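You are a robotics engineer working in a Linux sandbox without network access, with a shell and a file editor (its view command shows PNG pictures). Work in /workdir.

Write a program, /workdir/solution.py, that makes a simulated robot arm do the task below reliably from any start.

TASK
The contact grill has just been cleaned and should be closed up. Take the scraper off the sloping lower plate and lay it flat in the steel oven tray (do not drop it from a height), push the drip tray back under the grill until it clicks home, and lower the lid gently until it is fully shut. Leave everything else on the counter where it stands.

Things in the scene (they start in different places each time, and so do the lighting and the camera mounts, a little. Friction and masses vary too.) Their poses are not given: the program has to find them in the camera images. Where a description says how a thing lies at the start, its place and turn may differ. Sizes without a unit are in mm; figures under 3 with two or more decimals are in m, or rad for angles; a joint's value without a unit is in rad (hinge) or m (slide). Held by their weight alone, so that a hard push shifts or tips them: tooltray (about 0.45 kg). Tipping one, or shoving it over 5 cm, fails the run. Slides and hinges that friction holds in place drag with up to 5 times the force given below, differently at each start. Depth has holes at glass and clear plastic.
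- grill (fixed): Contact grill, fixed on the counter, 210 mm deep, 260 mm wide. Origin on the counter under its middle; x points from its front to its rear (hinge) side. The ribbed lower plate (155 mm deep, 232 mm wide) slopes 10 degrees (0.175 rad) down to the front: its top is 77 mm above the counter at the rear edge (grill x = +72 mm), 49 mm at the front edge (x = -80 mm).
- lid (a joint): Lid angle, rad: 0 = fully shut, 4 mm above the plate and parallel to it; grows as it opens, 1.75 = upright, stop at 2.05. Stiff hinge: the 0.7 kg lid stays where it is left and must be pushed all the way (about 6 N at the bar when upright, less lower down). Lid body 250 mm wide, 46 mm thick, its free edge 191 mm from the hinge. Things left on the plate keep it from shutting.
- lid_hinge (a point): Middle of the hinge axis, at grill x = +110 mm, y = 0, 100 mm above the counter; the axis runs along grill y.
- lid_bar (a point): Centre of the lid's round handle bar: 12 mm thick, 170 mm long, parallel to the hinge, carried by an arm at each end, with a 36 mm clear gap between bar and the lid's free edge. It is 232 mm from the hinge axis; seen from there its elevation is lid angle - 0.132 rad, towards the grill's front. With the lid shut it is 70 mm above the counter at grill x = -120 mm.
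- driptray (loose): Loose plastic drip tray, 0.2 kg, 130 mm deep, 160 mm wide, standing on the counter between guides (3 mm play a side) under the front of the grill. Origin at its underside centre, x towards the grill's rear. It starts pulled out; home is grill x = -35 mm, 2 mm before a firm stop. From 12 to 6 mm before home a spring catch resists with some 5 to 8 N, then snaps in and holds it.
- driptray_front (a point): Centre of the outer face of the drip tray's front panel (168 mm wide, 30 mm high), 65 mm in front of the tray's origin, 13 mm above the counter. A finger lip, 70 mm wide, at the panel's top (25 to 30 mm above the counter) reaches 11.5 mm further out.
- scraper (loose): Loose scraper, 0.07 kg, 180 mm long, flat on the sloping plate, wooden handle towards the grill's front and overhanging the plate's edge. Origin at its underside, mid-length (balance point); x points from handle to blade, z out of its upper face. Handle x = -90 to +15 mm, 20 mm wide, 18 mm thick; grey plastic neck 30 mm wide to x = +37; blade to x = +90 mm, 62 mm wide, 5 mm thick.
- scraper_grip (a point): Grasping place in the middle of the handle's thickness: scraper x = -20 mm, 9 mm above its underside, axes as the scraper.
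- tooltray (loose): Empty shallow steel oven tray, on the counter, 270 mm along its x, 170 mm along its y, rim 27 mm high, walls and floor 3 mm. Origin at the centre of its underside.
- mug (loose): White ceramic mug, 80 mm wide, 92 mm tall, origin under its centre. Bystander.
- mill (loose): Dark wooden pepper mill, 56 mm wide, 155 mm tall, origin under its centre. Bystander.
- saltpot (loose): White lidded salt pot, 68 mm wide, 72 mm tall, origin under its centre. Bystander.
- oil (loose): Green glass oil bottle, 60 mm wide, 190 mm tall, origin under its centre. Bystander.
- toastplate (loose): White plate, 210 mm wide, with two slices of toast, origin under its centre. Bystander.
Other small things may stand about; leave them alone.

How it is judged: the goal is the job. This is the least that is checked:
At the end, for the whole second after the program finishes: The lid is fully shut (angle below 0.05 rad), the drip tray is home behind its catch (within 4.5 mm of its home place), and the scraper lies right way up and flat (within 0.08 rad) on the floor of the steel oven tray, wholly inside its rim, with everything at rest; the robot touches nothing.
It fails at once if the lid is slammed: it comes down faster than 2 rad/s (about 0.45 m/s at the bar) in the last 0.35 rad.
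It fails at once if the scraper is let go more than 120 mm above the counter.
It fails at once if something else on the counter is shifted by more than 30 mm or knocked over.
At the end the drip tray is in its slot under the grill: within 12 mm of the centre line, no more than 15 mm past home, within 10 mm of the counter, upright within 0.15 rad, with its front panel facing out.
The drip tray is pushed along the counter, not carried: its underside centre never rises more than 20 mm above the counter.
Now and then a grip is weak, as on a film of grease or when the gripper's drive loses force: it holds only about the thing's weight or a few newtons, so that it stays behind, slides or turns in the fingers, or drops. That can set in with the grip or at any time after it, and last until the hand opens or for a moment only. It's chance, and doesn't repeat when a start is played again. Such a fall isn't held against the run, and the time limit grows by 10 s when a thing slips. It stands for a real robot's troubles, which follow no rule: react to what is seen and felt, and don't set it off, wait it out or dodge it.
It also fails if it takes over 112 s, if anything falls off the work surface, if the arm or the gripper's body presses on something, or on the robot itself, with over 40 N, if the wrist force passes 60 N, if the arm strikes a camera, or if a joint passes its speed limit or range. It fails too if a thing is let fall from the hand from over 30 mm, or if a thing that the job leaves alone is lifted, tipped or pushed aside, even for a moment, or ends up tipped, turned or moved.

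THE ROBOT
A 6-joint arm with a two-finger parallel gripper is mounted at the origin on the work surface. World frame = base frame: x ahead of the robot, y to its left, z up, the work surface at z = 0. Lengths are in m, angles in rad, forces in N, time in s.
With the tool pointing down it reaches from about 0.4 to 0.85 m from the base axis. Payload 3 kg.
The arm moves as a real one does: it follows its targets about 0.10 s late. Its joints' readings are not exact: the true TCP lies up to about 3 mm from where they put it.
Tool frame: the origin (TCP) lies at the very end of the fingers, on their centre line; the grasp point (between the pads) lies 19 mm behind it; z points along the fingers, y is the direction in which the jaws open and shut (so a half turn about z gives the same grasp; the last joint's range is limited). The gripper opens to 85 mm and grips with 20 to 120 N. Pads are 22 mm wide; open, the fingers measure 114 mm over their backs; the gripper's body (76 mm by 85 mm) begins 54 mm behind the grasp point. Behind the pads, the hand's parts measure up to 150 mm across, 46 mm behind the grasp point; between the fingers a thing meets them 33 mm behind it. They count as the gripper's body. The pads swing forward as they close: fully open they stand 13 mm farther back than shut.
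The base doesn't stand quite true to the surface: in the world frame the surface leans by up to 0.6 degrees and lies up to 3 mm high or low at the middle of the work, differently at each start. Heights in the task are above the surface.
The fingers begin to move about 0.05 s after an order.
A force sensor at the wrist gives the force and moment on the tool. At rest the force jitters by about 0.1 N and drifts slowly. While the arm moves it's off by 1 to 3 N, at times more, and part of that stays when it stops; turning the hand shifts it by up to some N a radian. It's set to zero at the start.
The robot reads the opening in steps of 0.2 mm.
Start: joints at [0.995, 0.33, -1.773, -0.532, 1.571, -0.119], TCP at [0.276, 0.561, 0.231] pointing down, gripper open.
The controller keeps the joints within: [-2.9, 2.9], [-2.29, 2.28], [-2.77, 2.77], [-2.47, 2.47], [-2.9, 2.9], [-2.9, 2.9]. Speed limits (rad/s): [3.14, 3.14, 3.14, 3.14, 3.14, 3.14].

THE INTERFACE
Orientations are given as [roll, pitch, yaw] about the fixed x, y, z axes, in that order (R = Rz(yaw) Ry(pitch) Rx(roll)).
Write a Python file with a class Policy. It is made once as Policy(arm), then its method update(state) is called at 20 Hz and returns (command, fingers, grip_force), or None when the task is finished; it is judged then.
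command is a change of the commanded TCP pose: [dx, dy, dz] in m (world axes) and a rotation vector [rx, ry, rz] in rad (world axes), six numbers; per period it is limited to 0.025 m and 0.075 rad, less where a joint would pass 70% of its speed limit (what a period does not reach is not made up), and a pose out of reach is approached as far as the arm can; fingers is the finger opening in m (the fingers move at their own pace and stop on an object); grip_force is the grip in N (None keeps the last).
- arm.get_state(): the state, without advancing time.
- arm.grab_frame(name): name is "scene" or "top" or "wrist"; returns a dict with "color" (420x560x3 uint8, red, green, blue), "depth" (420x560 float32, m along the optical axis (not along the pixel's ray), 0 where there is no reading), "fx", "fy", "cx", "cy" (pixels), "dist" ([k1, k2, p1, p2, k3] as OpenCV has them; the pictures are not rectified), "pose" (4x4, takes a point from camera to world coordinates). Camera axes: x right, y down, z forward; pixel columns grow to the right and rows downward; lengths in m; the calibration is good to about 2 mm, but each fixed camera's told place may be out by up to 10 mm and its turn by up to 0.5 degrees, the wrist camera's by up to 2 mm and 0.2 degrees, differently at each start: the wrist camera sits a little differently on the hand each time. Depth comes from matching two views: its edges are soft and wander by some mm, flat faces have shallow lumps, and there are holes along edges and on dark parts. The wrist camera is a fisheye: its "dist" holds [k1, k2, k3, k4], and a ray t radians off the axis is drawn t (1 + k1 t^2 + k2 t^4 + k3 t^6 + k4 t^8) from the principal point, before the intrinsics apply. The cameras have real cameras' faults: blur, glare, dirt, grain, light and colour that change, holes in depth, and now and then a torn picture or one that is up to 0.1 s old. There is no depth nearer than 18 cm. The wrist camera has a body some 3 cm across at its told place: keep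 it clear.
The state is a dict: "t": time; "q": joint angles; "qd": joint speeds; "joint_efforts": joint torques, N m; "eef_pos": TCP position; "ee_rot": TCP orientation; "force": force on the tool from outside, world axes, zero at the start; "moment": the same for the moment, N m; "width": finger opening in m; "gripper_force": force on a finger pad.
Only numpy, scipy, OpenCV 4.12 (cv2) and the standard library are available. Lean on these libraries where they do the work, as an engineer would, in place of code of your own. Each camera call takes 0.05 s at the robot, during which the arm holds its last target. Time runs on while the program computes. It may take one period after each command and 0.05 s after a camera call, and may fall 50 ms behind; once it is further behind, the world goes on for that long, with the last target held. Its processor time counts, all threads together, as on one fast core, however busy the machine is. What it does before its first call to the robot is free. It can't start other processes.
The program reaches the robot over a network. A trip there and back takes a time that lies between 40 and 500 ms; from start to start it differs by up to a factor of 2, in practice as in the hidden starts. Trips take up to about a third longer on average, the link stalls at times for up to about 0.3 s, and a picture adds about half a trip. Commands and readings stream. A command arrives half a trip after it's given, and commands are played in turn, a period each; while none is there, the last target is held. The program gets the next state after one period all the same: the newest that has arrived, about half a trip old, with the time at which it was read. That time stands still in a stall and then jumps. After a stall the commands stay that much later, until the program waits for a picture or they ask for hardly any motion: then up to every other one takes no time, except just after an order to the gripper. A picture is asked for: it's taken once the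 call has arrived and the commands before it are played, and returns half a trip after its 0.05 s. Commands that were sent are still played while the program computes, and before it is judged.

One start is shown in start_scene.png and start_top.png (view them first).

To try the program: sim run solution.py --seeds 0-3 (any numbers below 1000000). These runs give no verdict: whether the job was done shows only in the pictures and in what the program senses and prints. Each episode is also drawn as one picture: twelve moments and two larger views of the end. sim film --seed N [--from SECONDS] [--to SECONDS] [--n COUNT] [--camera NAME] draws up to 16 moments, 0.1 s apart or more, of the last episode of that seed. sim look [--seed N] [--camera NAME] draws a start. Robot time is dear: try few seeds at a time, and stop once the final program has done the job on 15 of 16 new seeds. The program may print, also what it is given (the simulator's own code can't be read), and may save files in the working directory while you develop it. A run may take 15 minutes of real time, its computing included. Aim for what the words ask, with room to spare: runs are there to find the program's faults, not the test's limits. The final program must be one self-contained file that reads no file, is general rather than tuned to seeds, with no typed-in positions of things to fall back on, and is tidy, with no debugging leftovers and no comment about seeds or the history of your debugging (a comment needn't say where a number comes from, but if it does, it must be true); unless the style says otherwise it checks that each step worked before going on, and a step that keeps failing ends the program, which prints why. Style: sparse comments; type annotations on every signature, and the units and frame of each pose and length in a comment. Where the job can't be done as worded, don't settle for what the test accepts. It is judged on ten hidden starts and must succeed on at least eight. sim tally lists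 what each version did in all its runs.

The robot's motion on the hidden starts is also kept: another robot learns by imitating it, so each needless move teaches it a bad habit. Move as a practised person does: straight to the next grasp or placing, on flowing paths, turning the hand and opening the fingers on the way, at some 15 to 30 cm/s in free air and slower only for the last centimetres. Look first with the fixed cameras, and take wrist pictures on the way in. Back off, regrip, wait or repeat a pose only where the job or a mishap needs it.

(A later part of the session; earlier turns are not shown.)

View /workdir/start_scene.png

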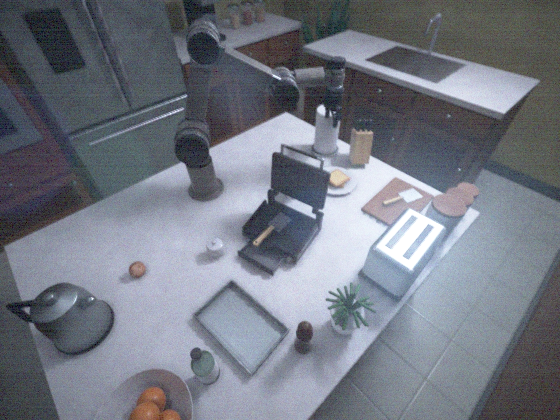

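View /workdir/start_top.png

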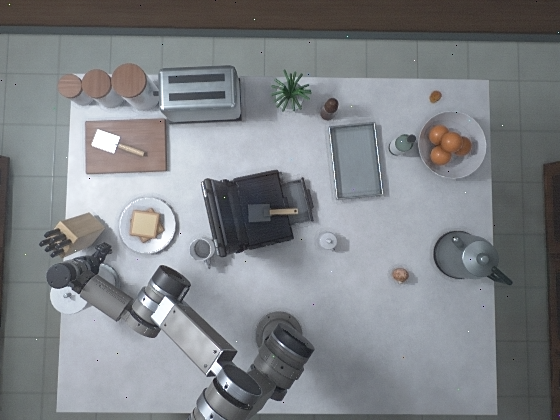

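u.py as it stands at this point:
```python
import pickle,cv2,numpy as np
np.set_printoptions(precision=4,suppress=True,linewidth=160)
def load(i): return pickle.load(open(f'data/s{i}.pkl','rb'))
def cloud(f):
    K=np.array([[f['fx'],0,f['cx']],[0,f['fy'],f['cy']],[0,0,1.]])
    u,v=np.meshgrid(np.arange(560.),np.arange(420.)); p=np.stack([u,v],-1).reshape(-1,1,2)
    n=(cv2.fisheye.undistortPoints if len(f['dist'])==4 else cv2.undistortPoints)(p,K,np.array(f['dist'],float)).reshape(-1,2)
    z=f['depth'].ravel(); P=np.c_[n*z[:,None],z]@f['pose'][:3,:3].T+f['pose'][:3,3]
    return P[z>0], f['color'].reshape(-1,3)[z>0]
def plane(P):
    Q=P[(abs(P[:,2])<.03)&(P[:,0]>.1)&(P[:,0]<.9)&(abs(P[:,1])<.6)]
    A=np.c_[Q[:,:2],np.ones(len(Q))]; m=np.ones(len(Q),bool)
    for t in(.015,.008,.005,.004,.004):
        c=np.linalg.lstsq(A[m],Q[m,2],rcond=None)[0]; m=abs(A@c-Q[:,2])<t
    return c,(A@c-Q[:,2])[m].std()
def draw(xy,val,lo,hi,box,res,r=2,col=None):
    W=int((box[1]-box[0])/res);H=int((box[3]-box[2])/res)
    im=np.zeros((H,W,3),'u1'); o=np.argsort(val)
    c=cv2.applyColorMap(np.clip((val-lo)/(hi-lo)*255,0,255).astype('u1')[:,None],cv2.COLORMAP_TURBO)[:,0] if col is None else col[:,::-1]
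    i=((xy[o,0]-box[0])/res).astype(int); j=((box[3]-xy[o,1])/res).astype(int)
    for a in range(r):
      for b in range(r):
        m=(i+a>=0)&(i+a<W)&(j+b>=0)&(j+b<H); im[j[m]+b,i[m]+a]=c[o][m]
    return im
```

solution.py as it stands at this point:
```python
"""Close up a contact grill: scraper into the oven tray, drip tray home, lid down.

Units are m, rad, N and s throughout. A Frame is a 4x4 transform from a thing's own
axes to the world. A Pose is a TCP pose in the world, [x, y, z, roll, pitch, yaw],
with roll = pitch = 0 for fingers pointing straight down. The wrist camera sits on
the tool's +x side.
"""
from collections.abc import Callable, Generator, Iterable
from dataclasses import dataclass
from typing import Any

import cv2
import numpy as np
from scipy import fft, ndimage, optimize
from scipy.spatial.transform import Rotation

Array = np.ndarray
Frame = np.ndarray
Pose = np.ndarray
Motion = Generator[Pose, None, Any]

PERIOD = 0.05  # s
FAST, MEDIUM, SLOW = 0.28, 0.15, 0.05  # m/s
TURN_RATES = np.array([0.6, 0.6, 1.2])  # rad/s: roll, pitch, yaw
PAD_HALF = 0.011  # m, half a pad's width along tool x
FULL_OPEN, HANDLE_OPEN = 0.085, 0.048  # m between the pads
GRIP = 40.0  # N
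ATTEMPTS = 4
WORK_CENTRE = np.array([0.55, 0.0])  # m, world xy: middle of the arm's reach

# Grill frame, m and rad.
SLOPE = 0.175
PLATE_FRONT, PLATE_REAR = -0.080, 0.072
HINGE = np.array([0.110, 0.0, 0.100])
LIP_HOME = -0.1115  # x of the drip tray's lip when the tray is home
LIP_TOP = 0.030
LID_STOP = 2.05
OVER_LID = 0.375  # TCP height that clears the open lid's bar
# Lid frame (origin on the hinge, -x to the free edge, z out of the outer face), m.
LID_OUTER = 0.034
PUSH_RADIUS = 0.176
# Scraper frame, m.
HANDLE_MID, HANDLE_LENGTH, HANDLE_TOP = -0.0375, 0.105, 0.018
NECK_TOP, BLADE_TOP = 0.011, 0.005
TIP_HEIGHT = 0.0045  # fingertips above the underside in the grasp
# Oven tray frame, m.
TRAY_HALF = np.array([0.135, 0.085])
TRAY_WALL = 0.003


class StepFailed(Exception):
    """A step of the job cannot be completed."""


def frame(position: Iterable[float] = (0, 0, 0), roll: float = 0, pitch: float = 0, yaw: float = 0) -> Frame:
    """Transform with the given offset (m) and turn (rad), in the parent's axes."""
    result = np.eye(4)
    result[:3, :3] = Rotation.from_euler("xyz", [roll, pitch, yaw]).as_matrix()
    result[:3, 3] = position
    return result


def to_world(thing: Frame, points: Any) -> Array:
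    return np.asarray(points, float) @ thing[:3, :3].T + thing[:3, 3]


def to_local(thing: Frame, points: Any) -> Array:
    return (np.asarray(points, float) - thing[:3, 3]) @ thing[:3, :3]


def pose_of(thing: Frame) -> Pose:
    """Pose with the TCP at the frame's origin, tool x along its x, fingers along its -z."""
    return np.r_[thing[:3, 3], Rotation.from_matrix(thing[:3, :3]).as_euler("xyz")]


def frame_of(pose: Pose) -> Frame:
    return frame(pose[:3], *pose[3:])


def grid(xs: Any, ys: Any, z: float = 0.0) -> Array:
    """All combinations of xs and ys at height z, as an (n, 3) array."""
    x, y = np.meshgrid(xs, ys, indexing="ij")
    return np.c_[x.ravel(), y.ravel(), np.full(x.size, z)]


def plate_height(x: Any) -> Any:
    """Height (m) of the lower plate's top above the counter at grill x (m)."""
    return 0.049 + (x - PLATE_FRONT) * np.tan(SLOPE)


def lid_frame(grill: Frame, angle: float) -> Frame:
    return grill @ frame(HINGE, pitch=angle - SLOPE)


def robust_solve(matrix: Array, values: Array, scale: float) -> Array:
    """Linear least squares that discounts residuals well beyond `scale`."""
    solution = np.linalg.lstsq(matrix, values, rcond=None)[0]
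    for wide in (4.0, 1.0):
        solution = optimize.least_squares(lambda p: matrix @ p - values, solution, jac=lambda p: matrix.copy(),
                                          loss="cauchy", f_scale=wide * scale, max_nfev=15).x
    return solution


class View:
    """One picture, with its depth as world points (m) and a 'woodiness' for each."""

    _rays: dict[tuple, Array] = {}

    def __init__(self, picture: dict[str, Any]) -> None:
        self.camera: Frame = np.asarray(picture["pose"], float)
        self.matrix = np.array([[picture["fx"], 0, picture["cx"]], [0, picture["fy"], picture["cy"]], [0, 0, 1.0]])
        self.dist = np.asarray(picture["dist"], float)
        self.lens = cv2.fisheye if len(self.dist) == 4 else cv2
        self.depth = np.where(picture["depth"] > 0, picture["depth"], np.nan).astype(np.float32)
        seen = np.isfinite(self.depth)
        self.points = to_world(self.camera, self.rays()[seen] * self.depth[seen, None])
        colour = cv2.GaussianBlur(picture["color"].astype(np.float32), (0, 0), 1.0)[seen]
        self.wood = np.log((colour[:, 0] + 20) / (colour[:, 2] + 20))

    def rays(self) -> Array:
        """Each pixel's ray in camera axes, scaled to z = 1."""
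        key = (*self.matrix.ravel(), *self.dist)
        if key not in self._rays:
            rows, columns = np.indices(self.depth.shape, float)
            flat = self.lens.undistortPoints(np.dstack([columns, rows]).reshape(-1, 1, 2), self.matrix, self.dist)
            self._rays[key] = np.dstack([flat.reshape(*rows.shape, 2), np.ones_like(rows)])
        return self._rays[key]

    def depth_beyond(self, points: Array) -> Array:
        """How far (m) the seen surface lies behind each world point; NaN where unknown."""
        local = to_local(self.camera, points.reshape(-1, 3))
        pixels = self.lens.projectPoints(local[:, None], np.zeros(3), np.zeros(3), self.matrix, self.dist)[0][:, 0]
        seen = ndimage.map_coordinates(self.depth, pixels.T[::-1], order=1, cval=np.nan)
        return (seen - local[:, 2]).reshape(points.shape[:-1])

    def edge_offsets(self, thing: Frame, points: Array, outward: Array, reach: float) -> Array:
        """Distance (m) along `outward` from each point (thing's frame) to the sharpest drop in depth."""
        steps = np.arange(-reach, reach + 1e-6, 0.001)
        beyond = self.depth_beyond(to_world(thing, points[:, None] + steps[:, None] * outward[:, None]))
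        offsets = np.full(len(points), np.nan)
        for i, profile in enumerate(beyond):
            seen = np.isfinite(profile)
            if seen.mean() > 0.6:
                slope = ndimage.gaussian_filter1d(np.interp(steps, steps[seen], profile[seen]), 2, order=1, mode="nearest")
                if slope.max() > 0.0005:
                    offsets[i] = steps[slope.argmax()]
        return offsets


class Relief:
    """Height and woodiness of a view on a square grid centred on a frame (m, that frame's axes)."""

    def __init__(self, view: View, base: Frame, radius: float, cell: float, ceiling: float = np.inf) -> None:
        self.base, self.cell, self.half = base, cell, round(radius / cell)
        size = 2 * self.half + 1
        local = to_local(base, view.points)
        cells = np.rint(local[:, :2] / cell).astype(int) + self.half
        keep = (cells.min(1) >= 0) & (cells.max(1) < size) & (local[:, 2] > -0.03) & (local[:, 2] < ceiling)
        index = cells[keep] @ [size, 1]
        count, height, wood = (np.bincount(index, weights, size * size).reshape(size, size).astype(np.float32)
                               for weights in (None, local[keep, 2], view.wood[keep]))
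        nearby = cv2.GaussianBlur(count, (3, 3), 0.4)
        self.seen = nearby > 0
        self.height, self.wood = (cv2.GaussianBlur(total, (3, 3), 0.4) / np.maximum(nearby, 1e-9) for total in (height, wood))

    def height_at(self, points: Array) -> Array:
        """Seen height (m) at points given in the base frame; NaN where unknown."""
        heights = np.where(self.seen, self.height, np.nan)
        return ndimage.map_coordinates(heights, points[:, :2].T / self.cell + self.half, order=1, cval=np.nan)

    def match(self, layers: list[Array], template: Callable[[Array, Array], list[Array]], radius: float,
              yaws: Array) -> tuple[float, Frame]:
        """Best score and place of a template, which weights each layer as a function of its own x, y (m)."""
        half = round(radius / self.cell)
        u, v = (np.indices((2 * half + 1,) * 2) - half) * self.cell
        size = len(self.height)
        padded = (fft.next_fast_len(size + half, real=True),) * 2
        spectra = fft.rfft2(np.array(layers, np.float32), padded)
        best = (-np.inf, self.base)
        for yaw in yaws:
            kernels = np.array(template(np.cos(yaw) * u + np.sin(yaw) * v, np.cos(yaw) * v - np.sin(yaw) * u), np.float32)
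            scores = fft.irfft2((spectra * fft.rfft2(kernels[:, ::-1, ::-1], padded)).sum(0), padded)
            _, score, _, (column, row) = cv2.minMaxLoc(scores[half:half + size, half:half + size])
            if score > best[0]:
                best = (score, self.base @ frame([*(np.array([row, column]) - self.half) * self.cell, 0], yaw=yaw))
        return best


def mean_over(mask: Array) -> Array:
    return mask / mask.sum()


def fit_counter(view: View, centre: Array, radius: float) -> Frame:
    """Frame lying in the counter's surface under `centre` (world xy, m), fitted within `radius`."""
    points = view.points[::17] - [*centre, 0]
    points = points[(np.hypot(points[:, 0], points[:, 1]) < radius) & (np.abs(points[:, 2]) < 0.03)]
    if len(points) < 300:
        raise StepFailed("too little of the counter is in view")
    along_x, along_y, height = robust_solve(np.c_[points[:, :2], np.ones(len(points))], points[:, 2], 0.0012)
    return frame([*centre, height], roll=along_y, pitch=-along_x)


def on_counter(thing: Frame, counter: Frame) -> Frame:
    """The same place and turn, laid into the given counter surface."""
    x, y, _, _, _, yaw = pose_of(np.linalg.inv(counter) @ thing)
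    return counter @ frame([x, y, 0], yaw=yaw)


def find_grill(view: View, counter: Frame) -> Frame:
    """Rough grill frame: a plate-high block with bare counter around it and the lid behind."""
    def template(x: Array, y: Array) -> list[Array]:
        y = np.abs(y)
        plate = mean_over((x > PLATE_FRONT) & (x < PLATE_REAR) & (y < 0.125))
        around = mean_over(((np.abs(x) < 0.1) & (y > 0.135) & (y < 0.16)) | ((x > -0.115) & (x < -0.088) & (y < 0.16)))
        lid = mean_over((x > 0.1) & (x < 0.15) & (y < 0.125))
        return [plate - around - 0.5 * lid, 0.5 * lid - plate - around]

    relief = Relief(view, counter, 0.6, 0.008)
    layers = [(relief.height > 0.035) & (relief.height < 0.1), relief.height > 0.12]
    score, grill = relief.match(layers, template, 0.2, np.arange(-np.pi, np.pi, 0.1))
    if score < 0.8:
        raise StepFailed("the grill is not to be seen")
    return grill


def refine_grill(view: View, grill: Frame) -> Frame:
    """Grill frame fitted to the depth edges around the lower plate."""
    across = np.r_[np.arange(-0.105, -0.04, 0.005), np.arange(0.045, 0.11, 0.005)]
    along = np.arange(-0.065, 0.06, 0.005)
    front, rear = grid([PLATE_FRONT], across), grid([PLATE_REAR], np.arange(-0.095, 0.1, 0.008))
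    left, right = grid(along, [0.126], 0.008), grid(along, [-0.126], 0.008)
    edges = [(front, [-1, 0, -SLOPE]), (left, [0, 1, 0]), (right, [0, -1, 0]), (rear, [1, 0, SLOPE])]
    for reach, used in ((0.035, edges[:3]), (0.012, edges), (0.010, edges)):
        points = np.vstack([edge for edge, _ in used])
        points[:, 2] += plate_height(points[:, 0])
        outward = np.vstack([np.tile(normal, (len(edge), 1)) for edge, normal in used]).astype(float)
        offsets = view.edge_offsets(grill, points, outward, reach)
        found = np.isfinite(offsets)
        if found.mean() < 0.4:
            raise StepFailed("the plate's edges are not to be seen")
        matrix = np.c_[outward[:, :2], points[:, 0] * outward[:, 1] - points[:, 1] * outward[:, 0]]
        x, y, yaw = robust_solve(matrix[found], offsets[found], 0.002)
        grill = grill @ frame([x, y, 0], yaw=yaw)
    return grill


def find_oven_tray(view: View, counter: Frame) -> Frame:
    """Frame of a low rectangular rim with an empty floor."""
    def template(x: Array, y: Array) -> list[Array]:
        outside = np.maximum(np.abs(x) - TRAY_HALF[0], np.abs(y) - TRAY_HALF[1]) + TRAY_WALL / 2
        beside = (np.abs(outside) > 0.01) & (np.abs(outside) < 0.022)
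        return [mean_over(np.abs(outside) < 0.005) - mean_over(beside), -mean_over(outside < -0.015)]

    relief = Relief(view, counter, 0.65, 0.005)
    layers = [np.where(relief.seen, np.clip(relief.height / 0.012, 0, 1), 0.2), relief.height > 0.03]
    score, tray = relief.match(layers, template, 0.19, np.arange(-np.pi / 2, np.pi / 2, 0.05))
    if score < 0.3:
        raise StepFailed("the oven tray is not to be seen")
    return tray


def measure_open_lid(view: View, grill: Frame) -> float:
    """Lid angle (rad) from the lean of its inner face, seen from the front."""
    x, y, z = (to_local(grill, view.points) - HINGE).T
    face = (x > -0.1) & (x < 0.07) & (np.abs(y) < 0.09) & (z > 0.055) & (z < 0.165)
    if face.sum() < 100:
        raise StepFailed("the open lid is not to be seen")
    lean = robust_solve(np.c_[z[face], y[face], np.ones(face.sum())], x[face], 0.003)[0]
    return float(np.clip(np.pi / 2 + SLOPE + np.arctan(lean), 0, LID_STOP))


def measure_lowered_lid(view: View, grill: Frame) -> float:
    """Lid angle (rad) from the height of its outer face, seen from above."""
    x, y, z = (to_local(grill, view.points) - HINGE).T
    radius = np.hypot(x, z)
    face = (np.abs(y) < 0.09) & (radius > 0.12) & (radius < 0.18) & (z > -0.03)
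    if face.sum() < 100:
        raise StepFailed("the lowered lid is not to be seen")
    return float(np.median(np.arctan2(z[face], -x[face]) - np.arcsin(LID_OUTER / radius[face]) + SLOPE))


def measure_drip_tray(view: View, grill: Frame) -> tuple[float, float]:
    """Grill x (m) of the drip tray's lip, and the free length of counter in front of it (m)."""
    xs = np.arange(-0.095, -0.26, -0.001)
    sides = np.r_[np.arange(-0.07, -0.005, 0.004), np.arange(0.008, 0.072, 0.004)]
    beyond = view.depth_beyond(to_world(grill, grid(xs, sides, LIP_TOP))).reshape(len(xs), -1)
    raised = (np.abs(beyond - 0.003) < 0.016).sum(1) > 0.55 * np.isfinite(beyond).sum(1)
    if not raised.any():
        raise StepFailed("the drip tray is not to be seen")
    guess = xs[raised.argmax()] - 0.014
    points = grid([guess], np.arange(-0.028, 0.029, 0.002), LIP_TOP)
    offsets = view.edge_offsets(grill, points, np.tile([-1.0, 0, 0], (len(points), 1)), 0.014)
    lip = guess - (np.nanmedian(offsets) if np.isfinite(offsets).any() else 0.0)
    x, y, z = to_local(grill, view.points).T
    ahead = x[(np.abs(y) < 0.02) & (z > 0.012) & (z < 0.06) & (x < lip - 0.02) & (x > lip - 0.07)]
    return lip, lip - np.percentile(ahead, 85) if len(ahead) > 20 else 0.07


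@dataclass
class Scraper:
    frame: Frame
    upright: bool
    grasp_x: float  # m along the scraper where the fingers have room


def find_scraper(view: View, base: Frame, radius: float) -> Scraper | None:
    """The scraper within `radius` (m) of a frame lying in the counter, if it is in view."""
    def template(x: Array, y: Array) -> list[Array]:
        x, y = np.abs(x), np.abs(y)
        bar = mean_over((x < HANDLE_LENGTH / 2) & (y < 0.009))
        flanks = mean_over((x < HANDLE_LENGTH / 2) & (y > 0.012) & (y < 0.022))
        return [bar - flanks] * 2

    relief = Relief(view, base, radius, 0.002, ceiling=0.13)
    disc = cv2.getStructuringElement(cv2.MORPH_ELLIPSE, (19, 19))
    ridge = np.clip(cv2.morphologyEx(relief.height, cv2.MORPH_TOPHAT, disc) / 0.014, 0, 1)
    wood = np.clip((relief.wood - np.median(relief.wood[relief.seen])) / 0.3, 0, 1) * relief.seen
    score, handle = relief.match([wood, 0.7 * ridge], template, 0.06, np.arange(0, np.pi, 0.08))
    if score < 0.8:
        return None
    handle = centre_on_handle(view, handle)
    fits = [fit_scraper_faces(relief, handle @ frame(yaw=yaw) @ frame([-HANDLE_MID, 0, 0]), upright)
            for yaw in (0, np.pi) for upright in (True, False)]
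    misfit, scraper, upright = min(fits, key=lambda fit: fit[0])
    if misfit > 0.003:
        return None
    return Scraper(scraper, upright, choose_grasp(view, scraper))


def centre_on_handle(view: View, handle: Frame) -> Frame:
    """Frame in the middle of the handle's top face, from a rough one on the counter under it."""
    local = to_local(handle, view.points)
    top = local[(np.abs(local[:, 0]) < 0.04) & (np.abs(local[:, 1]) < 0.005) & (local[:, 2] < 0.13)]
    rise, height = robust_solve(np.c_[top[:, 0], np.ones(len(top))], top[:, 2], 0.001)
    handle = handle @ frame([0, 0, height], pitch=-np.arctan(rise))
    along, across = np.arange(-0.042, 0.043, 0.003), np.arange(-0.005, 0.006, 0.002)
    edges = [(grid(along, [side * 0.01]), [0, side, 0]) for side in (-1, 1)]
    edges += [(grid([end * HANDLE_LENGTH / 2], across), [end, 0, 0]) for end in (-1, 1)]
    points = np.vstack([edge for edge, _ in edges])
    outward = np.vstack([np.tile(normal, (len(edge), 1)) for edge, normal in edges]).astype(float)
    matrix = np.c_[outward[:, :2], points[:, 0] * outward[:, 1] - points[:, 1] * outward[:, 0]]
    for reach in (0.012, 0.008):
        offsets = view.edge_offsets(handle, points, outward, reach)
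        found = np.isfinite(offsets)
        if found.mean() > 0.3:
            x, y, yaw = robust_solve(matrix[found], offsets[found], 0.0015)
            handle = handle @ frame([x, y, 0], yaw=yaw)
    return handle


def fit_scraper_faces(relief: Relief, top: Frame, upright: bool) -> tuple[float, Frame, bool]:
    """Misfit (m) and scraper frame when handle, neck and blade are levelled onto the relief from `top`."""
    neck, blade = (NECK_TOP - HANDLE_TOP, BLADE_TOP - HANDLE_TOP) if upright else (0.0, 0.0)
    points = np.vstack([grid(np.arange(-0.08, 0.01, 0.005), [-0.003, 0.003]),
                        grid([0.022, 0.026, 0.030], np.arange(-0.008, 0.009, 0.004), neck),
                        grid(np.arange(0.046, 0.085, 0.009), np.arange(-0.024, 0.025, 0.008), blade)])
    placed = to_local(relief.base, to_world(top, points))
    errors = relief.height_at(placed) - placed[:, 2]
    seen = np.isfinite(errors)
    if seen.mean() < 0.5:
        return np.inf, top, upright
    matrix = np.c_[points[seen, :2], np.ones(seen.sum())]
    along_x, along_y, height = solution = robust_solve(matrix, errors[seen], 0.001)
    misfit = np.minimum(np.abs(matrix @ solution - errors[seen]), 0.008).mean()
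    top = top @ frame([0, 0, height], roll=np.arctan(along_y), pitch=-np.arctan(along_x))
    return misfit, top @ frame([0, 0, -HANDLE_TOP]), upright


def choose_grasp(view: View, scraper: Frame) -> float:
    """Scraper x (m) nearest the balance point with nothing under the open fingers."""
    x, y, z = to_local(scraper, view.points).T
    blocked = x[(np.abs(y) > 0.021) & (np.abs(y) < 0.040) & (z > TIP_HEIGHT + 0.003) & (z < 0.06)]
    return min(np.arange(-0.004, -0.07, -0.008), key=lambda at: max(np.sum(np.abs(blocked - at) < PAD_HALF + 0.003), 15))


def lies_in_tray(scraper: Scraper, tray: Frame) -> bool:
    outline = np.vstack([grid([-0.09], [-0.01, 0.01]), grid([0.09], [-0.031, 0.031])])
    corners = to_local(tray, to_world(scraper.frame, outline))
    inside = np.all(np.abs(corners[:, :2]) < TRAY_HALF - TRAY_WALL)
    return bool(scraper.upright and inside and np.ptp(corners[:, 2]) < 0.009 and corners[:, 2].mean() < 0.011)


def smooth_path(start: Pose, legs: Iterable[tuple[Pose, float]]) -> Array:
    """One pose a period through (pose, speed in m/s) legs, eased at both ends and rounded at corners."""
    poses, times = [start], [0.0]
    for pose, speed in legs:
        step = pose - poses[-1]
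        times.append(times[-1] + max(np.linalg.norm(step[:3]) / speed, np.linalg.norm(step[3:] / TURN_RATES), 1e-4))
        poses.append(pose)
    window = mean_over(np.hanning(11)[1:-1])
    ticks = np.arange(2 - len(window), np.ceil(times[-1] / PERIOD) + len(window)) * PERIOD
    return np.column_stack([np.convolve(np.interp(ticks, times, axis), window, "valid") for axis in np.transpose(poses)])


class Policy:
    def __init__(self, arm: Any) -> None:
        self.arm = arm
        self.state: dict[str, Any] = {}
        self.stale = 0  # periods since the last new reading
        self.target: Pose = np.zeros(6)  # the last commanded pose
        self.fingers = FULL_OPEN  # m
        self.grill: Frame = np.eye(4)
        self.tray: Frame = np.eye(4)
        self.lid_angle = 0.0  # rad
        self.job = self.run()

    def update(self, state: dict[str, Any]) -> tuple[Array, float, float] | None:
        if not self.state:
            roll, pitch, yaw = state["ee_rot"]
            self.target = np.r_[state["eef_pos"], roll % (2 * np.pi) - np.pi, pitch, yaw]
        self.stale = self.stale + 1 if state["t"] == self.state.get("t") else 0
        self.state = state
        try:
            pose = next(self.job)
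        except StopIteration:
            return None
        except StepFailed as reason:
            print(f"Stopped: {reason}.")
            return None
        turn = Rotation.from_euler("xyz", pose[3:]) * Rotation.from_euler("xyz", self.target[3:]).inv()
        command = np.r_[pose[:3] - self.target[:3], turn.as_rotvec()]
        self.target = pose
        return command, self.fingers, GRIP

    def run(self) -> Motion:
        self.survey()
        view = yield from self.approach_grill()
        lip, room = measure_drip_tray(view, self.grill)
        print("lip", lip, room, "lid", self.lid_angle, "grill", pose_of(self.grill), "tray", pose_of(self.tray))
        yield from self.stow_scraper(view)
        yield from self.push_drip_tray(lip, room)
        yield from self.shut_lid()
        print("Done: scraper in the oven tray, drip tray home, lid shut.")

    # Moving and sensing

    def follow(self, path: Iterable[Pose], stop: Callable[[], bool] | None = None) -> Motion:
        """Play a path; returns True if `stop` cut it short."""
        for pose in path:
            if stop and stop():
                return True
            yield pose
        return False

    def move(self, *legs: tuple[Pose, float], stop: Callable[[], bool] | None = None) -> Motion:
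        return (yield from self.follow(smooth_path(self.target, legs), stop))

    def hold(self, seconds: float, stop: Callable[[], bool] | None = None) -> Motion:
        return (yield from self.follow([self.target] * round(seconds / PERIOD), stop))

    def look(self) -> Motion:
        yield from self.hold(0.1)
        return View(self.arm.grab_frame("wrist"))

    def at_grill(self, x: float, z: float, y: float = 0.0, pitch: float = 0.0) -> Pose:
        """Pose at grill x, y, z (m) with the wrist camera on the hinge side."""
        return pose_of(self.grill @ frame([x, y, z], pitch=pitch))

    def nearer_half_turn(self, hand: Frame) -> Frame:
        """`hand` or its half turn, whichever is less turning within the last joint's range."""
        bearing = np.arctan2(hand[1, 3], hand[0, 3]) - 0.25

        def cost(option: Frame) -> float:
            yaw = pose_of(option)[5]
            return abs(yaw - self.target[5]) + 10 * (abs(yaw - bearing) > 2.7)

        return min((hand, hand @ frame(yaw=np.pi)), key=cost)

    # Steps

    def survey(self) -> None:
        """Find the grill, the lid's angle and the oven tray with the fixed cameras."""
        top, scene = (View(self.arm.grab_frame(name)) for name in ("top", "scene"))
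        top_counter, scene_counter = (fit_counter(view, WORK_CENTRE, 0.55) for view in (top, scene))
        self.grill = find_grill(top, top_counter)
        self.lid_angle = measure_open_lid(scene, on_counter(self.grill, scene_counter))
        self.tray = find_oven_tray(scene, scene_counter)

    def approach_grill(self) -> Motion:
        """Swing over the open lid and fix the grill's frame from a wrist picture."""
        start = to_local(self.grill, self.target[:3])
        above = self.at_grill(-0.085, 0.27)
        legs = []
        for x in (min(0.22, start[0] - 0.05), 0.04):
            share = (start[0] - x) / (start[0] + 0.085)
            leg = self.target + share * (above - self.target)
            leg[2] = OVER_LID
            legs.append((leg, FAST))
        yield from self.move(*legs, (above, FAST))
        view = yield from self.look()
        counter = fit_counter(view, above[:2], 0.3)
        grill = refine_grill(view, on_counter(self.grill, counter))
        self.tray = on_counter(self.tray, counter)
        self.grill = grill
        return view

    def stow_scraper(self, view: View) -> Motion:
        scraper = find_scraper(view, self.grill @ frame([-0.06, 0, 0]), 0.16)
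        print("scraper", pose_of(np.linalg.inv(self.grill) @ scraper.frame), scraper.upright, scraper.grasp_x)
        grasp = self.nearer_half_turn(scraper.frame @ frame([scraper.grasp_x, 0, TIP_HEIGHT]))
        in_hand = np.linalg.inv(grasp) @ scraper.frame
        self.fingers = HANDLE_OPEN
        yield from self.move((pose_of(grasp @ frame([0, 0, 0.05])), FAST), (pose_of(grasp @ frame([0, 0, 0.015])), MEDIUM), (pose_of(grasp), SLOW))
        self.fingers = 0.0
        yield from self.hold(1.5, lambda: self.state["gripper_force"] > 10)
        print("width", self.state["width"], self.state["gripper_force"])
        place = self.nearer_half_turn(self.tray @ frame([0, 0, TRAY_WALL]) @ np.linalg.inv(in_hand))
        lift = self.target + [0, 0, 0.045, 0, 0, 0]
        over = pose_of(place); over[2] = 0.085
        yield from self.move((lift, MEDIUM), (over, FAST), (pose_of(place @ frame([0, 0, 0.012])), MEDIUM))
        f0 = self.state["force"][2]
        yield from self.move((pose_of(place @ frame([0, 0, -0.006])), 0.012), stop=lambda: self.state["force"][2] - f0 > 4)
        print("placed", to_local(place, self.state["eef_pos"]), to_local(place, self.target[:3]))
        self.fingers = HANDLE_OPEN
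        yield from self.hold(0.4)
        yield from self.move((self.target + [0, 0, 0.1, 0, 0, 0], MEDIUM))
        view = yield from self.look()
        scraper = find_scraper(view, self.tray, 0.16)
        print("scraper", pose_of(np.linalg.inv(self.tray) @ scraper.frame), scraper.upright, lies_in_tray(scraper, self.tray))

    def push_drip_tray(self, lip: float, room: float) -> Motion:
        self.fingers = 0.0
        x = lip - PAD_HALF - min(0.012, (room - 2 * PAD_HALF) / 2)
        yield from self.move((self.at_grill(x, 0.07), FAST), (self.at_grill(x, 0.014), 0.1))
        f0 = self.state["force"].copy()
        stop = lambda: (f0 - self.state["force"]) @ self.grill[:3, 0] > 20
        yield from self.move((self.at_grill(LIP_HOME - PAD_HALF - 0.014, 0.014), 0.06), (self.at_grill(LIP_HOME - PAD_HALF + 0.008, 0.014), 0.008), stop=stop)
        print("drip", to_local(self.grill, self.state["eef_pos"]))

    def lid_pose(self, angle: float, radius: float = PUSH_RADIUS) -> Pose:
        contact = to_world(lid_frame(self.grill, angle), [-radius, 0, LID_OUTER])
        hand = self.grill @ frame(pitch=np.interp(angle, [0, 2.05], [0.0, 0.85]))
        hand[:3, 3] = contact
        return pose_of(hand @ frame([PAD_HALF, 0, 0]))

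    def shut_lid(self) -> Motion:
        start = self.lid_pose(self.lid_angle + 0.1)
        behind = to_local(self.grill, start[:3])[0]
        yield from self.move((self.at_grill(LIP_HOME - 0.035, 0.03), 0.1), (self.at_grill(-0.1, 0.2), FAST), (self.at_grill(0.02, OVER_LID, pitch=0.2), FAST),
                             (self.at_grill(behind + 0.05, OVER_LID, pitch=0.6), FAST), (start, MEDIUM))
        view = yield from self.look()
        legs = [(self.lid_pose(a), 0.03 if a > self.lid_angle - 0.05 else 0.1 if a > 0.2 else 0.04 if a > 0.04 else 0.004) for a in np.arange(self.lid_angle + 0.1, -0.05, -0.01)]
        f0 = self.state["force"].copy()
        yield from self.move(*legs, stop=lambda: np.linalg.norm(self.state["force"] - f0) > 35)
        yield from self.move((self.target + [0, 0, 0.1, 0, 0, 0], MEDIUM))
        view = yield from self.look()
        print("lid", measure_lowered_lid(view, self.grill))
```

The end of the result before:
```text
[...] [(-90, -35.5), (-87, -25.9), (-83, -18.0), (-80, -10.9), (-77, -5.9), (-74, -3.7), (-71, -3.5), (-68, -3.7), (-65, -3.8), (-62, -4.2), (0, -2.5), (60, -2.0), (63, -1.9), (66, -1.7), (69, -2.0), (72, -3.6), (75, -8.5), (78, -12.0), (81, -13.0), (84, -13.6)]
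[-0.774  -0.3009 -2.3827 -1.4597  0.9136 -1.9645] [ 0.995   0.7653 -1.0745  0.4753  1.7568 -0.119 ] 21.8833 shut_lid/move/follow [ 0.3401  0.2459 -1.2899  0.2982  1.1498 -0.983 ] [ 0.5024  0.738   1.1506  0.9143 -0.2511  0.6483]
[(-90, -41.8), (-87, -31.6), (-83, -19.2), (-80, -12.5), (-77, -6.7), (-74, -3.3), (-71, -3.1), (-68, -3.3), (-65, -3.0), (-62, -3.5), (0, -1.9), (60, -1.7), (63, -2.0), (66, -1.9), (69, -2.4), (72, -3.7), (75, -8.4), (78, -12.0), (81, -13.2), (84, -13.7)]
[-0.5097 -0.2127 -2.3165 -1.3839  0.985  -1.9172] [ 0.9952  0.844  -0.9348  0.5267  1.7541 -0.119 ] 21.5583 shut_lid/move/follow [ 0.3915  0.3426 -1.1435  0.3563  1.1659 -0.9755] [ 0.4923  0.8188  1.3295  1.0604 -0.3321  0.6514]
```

```bash
cd /workdir; cat > k.py <<'E'
from u import *
import solution as S
from scipy.optimize import least_squares
from scipy.spatial.transform import Rotation as R
def fk(q,p):
    d1,a2,a3,d4,d5,d6=p; F=S.frame
    T=F([0,0,d1],yaw=q[0])@F(pitch=q[1])@F([0,0,a2],pitch=-q[2])@F([0,0,a3],pitch=q[3])@F([0,d4,0])@F([0,0,d5],yaw=0)
    T=T@F(yaw=sg*(q[4]-np.pi/2))@F([d6,0,0])@F(pitch=-np.pi/2)@F(yaw=-q[5])
    return T
L=[l[0] for s in (0,2,10) for l in pickle.load(open(f'data/r{s}.pkl','rb'))['log'][::15]]
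best=None
for sg in(1,-1):
    r=least_squares(lambda p:np.concatenate([fk(s['q'],p)[:3,3]-s['eef_pos'] for s in L]),[.2,.4,.4,.1,.1,.3])
    if best is None or r.cost<best[0]: best=(r.cost,sg,r.x)
_,sg,P=best
if __name__=='__main__':
    print(best); print(S.pose_of(fk(L[30]['q'],P)),L[30]['ee_rot'])
    rows=[]
    for s in (0,2,10):
        d=pickle.load(open(f'data/r{s}.pkl','rb')); g=d['grill']; r=[]
        for f in d['fr'][2:4]:
            v=S.View(f); Lc=S.to_local(g,v.points)
            r.append(draw(Lc[:,:2],Lc[:,2],-.005,.07,(-.3,-.02,-.13,.1),.0005,2))
        for im in r:
            for x in(-.08,-.18,-.23): im[:,int((x+.3)/.0005)]=255
        rows.append(np.hstack(r))
    cv2.imwrite('o.png',np.vstack(rows))
E
python k.py
```

View /workdir/o.png

```text
(np.float64(1.996892563515868e-30), 1, array([0.2755, 0.3619, 0.3148, 0.0742, 0.232 , 0.2269]))
[0.6716 0.1599 0.2632 0.0066 0.7936 1.3375] [-3.135   0.7936  1.3375]
```

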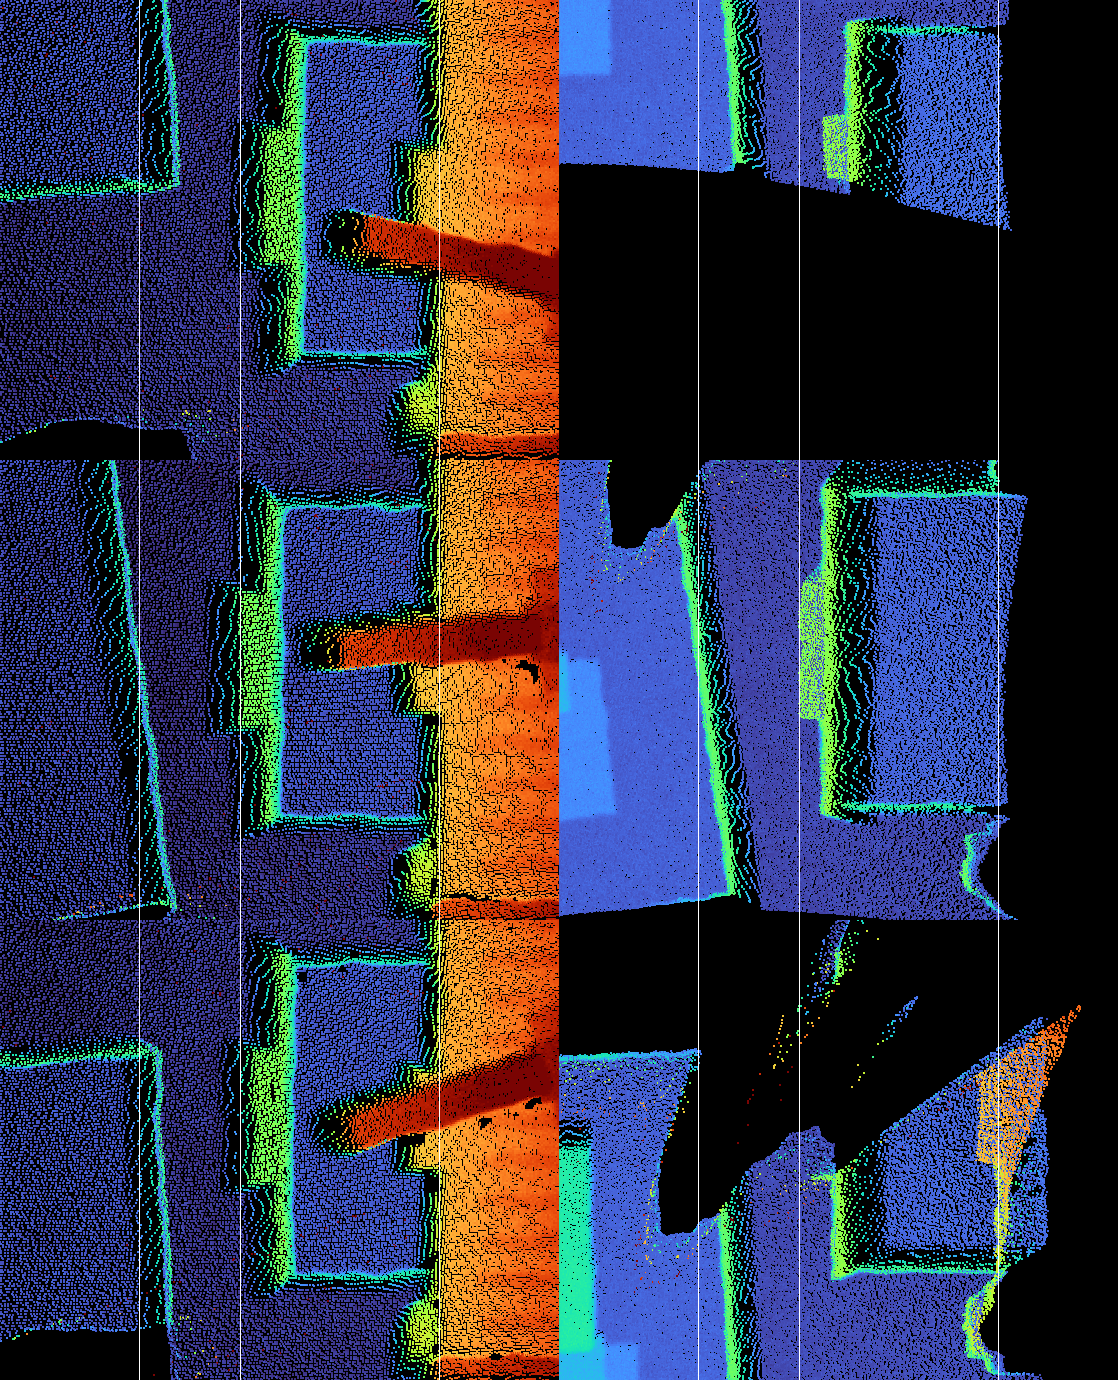

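```bash
cd /workdir; python - <<'E'
s=open('solution.py').read()
s=s.replace("GRIP = 40.0  # N","GRIP = 25.0  # N")
s=s.replace("FAST, MEDIUM, SLOW = 0.28, 0.15, 0.05  # m/s","FAST, MEDIUM, SLOW, CREEP = 0.28, 0.15, 0.05, 0.005  # m/s")
s=s.replace("PLATE_FRONT, PLATE_REAR = -0.080, 0.072\n","PLATE_FRONT, PLATE_REAR = -0.080, 0.072\nEDGE_SHIFT = -0.004  # the plate's outline shows this far off along x in depth pictures\n")
s=s.replace("OVER_LID = 0.375","PUSH_HEIGHT = 0.015  # TCP height while the pads' edges push on the lip\nOVER_LID = 0.370")
s=s.replace("LID_OUTER = 0.034\nPUSH_RADIUS = 0.176","LID_OUTER = 0.033\nLID_PUSH = np.array([-0.174, 0.035, LID_OUTER])  # where the fingertips' front edge presses")
s=s.replace('''    return grill


def find_oven''','''    return grill @ frame([-EDGE_SHIFT, 0, 0])


def find_oven''')
s=s.replace('''        grill = grill @ frame([x, y, 0], yaw=yaw)
    return grill\n''','''        grill = grill @ frame([x, y, 0], yaw=yaw)
    return grill @ frame([-EDGE_SHIFT, 0, 0])\n''')
s=s.replace('''    return grill @ frame([-EDGE_SHIFT, 0, 0])


def refine''','''    return grill


def refine''')
a=s.index("    def run(self)")
s=s[:a]+'''    def run(self) -> Motion:
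        self.retry(self.survey)
        yield from self.approach_grill()
        view, lip, room = self.retry(self.inspect_grill)
        yield from self.stow_scraper(view)
        yield from self.close_drip_tray(lip, room)
        yield from self.shut_lid()
        print("Done: scraper in the oven tray, drip tray home, lid shut.")

    # Moving and sensing

    def follow(self, path: Iterable[Pose], stop: Callable[[], bool] | None = None) -> Motion:
        """Play a path; returns True if `stop` cut it short."""
        for pose in path:
            if stop and stop():
                return True
            yield pose
        return False

    def move(self, *legs: tuple[Pose, float], stop: Callable[[], bool] | None = None) -> Motion:
        return (yield from self.follow(smooth_path(self.target, legs), stop))

    def hold(self, seconds: float, stop: Callable[[], bool] | None = None) -> Motion:
        return (yield from self.follow([self.target] * round(seconds / PERIOD), stop))

    def feel(self, direction: Array, speed: float, reach: float, stop: Callable[[], bool]) -> Motion:
        """Advance up to `reach` (m) along a world direction, pausing while readings are overdue."""
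        start, travelled = self.target, 0.0
        while travelled < reach:
            if stop():
                return True
            travelled += speed * PERIOD * (self.stale < 2)
            yield start + np.r_[travelled * direction, 0, 0, 0]
        return (yield from self.hold(LAG, stop))

    def ease_off(self) -> Motion:
        """Take back the lead that the commands have over the arm, so that a contact stops loading up."""
        yield np.r_[self.target[:3] + np.clip(self.state["eef_pos"] - self.target[:3], -0.012, 0.012), self.target[3:]]

    def look(self) -> View:
        return View(self.arm.grab_frame("wrist"))

    def retry(self, measure: Callable[[], Any]) -> Any:
        """Repeat a measurement whose pictures may have been faulty."""
        for _ in range(ATTEMPTS - 1):
            with suppress(StepFailed):
                return measure()
        return measure()

    def at_grill(self, x: float, z: float, y: float = 0.0, pitch: float = 0.0) -> Pose:
        """Pose at grill x, y, z (m) with the wrist camera on the hinge side."""
        return pose_of(self.grill @ frame([x, y, z], pitch=pitch))

    def nearer_half_turn(self, hand: Frame) -> Frame:
        """`hand` or its half turn, whichever is less turning within the last joint's range."""
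        bearing = np.arctan2(hand[1, 3], hand[0, 3]) - 0.17

        def cost(option: Frame) -> float:
            yaw = pose_of(option)[5]
            return abs(yaw - self.target[5]) + 10 * (abs(yaw - bearing) > 2.7)

        return min((hand, hand @ frame(yaw=np.pi)), key=cost)

    # Finding things

    def survey(self) -> None:
        """Find the grill, the lid's angle and the oven tray with the fixed cameras."""
        top, scene = (View(self.arm.grab_frame(name)) for name in ("top", "scene"))
        top_counter, scene_counter = (fit_counter(view, WORK_CENTRE, 0.55) for view in (top, scene))
        self.grill = find_grill(top, top_counter)
        self.lid_angle = measure_open_lid(scene, on_counter(self.grill, scene_counter))
        self.tray = find_oven_tray(scene, scene_counter)

    def approach_grill(self) -> Motion:
        """Swing over the open lid to where the wrist camera sees the plate and the drip tray."""
        start_x, end_x = to_local(self.grill, self.target[:3])[0], -0.085
        above = self.at_grill(end_x, 0.26)
        legs = []
        for x in (min(0.25, start_x - 0.05), 0.04):
            leg = self.target + (above - self.target) * (start_x - x) / (start_x - end_x)
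            leg[2] = OVER_LID + 0.01
            legs.append((leg, FAST))
        yield from self.move(*legs, (above, FAST))
        yield from self.hold(0.15)

    def inspect_grill(self) -> tuple[View, float, float]:
        """Sharpen the grill's frame from a wrist picture; returns it, the lip's x and the room before it (m)."""
        view = self.look()
        counter = fit_counter(view, self.target[:2], 0.3)
        grill = refine_grill(view, on_counter(self.grill, counter))
        lip, room = measure_drip_tray(view, grill)
        self.grill, self.tray = grill, on_counter(self.tray, counter)
        return view, lip, room

    def search_scraper(self, view: View) -> Motion:
        """The scraper below the hand, or failing that anywhere between the plate and the oven tray."""
        for _ in range(2):
            if scraper := find_scraper(view, on_counter(frame_of(self.target), self.grill), 0.19):
                return scraper
            view = self.look()
        self.fingers = FULL_OPEN
        for x in (-0.2, -0.08, -0.35):
            yield from self.move((np.r_[self.target[:2], 0.26, self.target[3:]], FAST), (self.at_grill(x, 0.28), FAST))
            yield from self.hold(0.15)
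            if scraper := find_scraper(self.look(), on_counter(frame_of(self.target), self.grill), 0.3):
                return scraper
        raise StepFailed("the scraper is not to be seen")

    # The scraper

    def stow_scraper(self, view: View) -> Motion:
        scraper = yield from self.search_scraper(view)
        for _ in range(ATTEMPTS + 1):
            if not scraper.upright:
                raise StepFailed("the scraper lies upside down and the hand cannot turn it over")
            grasp = self.nearer_half_turn(scraper.frame @ frame([scraper.grasp_x, 0, TIP_HEIGHT]))
            held = yield from self.pick(grasp)
            if held:
                held = yield from self.lay_in_tray(np.linalg.inv(scraper.frame) @ grasp)
            yield from self.rise_to_look(placed=held)
            scraper = yield from self.search_scraper(self.look())
            if lies_in_tray(scraper, self.tray):
                return
            print("The scraper is not flat in the oven tray yet; taking it again.")
        raise StepFailed("the scraper could not be laid in the oven tray")

    def hand_empty(self) -> bool:
        return self.state["width"] < 0.012

    def pick(self, grasp: Frame) -> Motion:
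        """Close on the handle with the TCP at `grasp`; returns whether it is between the pads."""
        self.fingers = HANDLE_OPEN
        rest = self.state["force"]
        above, near = (pose_of(grasp @ frame([0, 0, height])) for height in (0.06, 0.02))
        if (yield from self.move((above, FAST), (near, MEDIUM), (pose_of(grasp), SLOW),
                                 stop=lambda: np.linalg.norm(self.state["force"] - rest) > 10)):
            yield from self.ease_off()
            return False
        self.fingers = 0.0
        yield from self.hold(1.2, lambda: self.state["width"] < 0.026 and self.state["gripper_force"] > GRIP / 3)
        return not self.hand_empty() and self.state["width"] < 0.034

    def lay_in_tray(self, hand_on_scraper: Frame) -> Motion:
        """Carry the scraper low to the tray's middle and lower it onto the floor; False if it slips out."""
        floor = self.tray @ frame([0, 0, TRAY_WALL])
        place = self.nearer_half_turn(floor @ hand_on_scraper)
        if np.linalg.norm(hand_on_scraper[:2, 3]) > 0.01:
            place[:3, 3] = to_world(floor, [0, 0, TIP_HEIGHT]) - place[:3, :3] @ np.linalg.inv(hand_on_scraper)[:3, 3] * [1, 1, 0]
        lifted = self.target.copy()
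        lifted[2] = max(lifted[2] + 0.035, CARRY_HEIGHT)
        over, near = (pose_of(place @ frame([0, 0, height])) for height in (CARRY_HEIGHT - 0.01, 0.02))
        if (yield from self.move((lifted, MEDIUM), (over, FAST), (near, MEDIUM), (pose_of(place @ frame([0, 0, 0.005])), SLOW),
                                 stop=self.hand_empty)):
            return False
        forces = []

        def landed() -> bool:
            forces.append(self.state["force"][2])
            return forces[-1] - np.median(forces) > 2.5 or forces[-1] > 8 or self.hand_empty()

        yield from self.feel(-floor[:3, 2], CREEP, 0.012, landed)
        yield from self.ease_off()
        return not self.hand_empty()

    def rise_to_look(self, placed: bool) -> Motion:
        """Let go and rise until the wrist camera has depth: a little over the tray, further after a slip."""
        self.fingers = HANDLE_OPEN
        yield from self.hold(0.2)
        clear = self.target + [0, 0, 0.035, 0, 0, 0]
        above = np.r_[self.target[:2], 0.1 if placed else 0.22, 0, 0, self.target[5]]
        for pose in smooth_path(self.target, [(clear, MEDIUM), (above, FAST)]):
            if not placed and pose[2] > 0.14:
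                self.fingers = FULL_OPEN
            yield pose
        yield from self.hold(0.1)

    # The drip tray

    def close_drip_tray(self, lip: float, room: float) -> Motion:
        """Push the lip, which starts at grill x = `lip` with `room` before it (m), with shut fingers."""
        if room < 2 * PAD_HALF + 0.006:
            raise StepFailed("there is no room for the fingers in front of the drip tray")
        self.fingers = 0.0
        x = lip - PAD_HALF - min(0.015, room / 2 - PAD_HALF)
        before_catch = self.at_grill(LIP_HOME - PAD_HALF - 0.018, PUSH_HEIGHT)
        legs = [(self.at_grill(x, 0.085), FAST), (self.at_grill(x, 0.05), 0.1), (self.at_grill(x, PUSH_HEIGHT), 0.07)]
        rest = self.state["force"]
        if (yield from self.move(*legs, stop=lambda: np.linalg.norm(self.state["force"] - rest) > 12)):
            yield from self.ease_off()
            raise StepFailed("the fingers struck something in front of the drip tray")
        for _ in range(ATTEMPTS):
            jammed = yield from self.move((before_catch, 0.08), stop=lambda: np.linalg.norm(self.state["force"] - rest) > 15)
            if not jammed and (yield from self.push_through_catch()):
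                return
            yield from self.ease_off()
            yield from self.move((self.at_grill(max(x, to_local(self.grill, self.target[:3])[0] - 0.02), PUSH_HEIGHT), SLOW))
        raise StepFailed("the drip tray does not click home")

    def push_through_catch(self) -> Motion:
        """Push on until the catch has resisted and given way; returns whether the tray is home."""
        inward = self.grill[:3, 0]
        home = LIP_HOME - PAD_HALF
        rest = self.state["force"]
        felt = []  # (resistance in N, grill x of the TCP in m)

        def through() -> bool:
            felt.append(((rest - self.state["force"]) @ inward, to_local(self.grill, self.state["eef_pos"])[0]))
            peak, peak_x = max(felt)
            return peak > 15 or (peak > 3.5 and to_local(self.grill, self.target[:3])[0] > peak_x + CATCH_TRAVEL)

        yield from self.feel(inward, 0.016, 0.025, through)
        yield from self.hold(LAG, lambda: through() and felt[-1][0] > 12)
        peak, peak_x = max(felt)
        clicked = peak > 3.5 and any(x > peak_x and force < peak / 2 for force, x in felt)
        at_stop = felt[-1][0] > 10
        return (clicked or at_stop) and abs(felt[-1][1] - home) < 0.007

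    # The lid

    def lid_pose(self, angle: float, start: float, slide: Any = (0, 0, 0)) -> Pose:
        """Fingertips on the outer face at `angle`, moved by `slide` (m, lid frame) over it.

        The hand leans just clear of the bar at the `start` angle and ends square on the shut lid.
        """
        lean = max(start - SLOPE - np.pi / 2, -0.15) + 0.22
        hand = self.grill @ frame(pitch=-SLOPE + (lean + SLOPE) * angle / start)
        hand[:3, 3] = to_world(lid_frame(self.grill, angle), LID_PUSH + slide)
        return pose_of(hand @ frame([PAD_HALF, 0, 0]))

    def shut_lid(self) -> Motion:
        start = self.lid_angle + 0.1
        behind = self.lid_pose(start, start)
        x, y, _ = to_local(self.grill, behind[:3])
        legs = [(self.at_grill(LIP_HOME - 0.035, 0.035), 0.1), (self.at_grill(-0.115, 0.12), FAST),
                (self.at_grill(0.035, OVER_LID, y), FAST), (self.at_grill(x + 0.02, OVER_LID, y, behind[4] * 0.7), FAST),
                (behind, 0.2)]
        for _ in range(ATTEMPTS):
            yield from self.move(*legs)
            pressed = yield from self.lower_lid(start)
            yield from self.move((self.target + np.r_[frame_of(self.target)[:3, 2] * 0.09, 0, 0, 0], 0.2))
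            angle = self.retry(lambda: measure_lowered_lid(self.look(), self.grill))
            if angle < (0.035 if pressed else 0.015):
                return
            print(f"The lid is still {angle:.2f} rad open; pressing it again.")
            start = angle + 0.08
            legs = [(self.lid_pose(start, start), MEDIUM)]
        raise StepFailed("the lid does not shut")

    def lower_lid(self, start: float) -> Motion:
        """Push the lid round its hinge from `start` (rad); returns whether it was felt to come to its stop."""
        angle, rate, slide = start, 0.0, np.zeros(3)
        rest = self.state["force"]
        drag = []  # N, what the hinge takes over the last centimetres
        while angle > -0.04:
            x, _, z = to_local(self.grill, self.state["eef_pos"]) - HINGE
            reached = np.arctan2(z, -x) - np.arcsin(LID_OUTER / np.hypot(x, z)) + SLOPE
            force = (self.state["force"] - rest) @ lid_frame(self.grill, reached)[:3, :3]
            load = np.linalg.norm(force)
            if reached < 0.2:
                drag.append(force[2])
            shut = reached < 0.04 and force[2] > 1.15 * np.median(drag) + 3
            if shut or load > 50:
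                yield from self.ease_off()
                return shut
            # A stiff hinge loads the fingertips sideways too; giving way to that keeps the wrist force down.
            sideways = np.r_[force[:2] - np.clip(force[:2], -8, 8), 0]
            slide = np.clip(slide + 0.0003 * sideways * PERIOD, -0.007, 0.007)
            creep = np.interp(load, [15, 35], [0.022, 0.01])
            wanted = np.interp(angle, [0.018, 0.06, 0.35, start - 0.25, start - 0.15], [creep, 0.22, 0.9, 0.9, 0.4]) \\
                if start > 0.7 else np.interp(angle, [0.018, 0.06], [creep, 0.2])
            rate = min(wanted, np.interp(load, [20, 45], [0.9, 0.25]), rate + 2.0 * PERIOD)
            if angle > 0.06 or self.stale < 2:
                angle -= rate * PERIOD
            yield self.lid_pose(angle, start, slide)
        return False
'''
s=s.replace("from dataclasses import","from contextlib import suppress\nfrom dataclasses import")
s=s.replace("PERIOD = 0.05  # s\n","PERIOD = 0.05  # s\nLAG = 0.35  # s from a command to the reading that shows its effect\n")
s=s.replace("# Grill frame, m and rad.","CARRY_HEIGHT = 0.095  # m, TCP over the counter with the scraper in hand\n\n# Grill frame, m and rad.").replace("reach\n\nCARRY","reach\nCARRY")
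s=s.replace("LIP_TOP = 0.030\n","LIP_TOP = 0.030\nCATCH_TRAVEL = 0.010  # from the catch's hardest point to home\n")
open('solution.py','w').write(s)
E
grep -n "EDGE_SHIFT" solution.py
cat > reach.py <<'E'
from k import *
def ik(p,q):
    T=S.frame_of(p)
    def f(q): U=fk(q,P); return np.r_[U[:3,3]-T[:3,3],.2*R.from_matrix(U[:3,:3]@T[:3,:3].T).as_rotvec()]
    r=least_squares(f,q,xtol=1e-5); return r.x,r.cost
for gx,gy,ga,la in[(.64,-.02,1.25,2.0),(.64,.17,1.25,2.0),(.64,.17,1.9,2.0),(.6,.17,1.25,1.7),(.42,-.06,1.95,1.7),(.42,-.06,1.25,2.0),(.42,.17,1.95,2.0)]:
    p=S.Policy(None); p.grill=S.frame([gx,gy,0],yaw=ga); p.lid_angle=la; p.target=p.at_grill(-.122,.015)
    p.state={'force':np.zeros(3),'eef_pos':p.target[:3]}; q=np.array([-.4,.5,-1.8,-.7,1.57,-2]); Q=[];cs=[]
    try:
        for k,pose in enumerate(p.shut_lid()):
            p.target=pose; p.state['eef_pos']=pose[:3]
            if k%2==0 and k<130: q,c=ik(pose,q); Q.append(q); cs.append(c)
    except AttributeError: pass
    Q=np.array(Q); print(gx,gy,ga,la,'min',Q.min(0).round(2),'max',Q.max(0).round(2),'v',(abs(np.diff(Q,axis=0)).max(0)/.1).round(2),max(cs)>1e-8)
E
OPENBLAS_NUM_THREADS=1 python reach.py
```

```text
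37:EDGE_SHIFT = -0.004  # the plate's outline shows this far off along x in depth pictures
250:    return grill @ frame([-EDGE_SHIFT, 0, 0])
0.64 -0.02 1.25 2.0 min [-0.37  0.2  -2.05 -1.17  1.12 -1.62] max [ 0.31  0.79 -0.7   0.45  1.73 -0.85] v [0.58 0.85 1.5  1.08 0.51 0.61] False
0.64 0.17 1.25 2.0 min [-0.06  0.28 -2.03 -1.2   1.2  -1.31] max [ 0.52  2.35  2.06  1.41  1.72 -0.67] v [0.46 2.47 4.93 2.7  0.42 0.5 ] True
0.64 0.17 1.9 2.0 min [-0.05  0.21 -1.84 -1.01  1.03 -1.95] max [ 0.65  0.87 -1.26  0.07  1.72 -1.19] v [0.65 0.59 0.55 0.69 0.57 0.67] False
0.6 0.17 1.25 1.7 min [-0.07  0.18 -2.2  -1.3   1.38 -1.32] max [ 0.46  0.73 -0.88  0.24  1.73 -0.78] v [0.43 0.8  1.33 0.91 0.27 0.45] False
0.42 -0.06 1.95 1.7 min [-0.53 -0.66 -2.49 -1.48  1.3  -2.49] max [ 0.2   0.69 -2.1   0.02  1.68 -1.76] v [1.   1.04 0.65 1.11 0.38 0.99] False
0.42 -0.06 1.25 2.0 min [-0.65 -0.44 -2.69 -1.73  1.14 -1.9 ] max [ 0.37  0.7  -1.61  0.22  1.73 -0.8 ] v [0.92 1.37 0.86 1.48 0.51 0.94] False
0.42 0.17 1.95 2.0 min [-0.07 -0.37 -2.55 -1.56  1.09 -2.02] max [ 0.92  0.68 -1.71  0.13  1.72 -0.95] v [0.94 1.09 0.67 1.15 0.55 0.96] False
```

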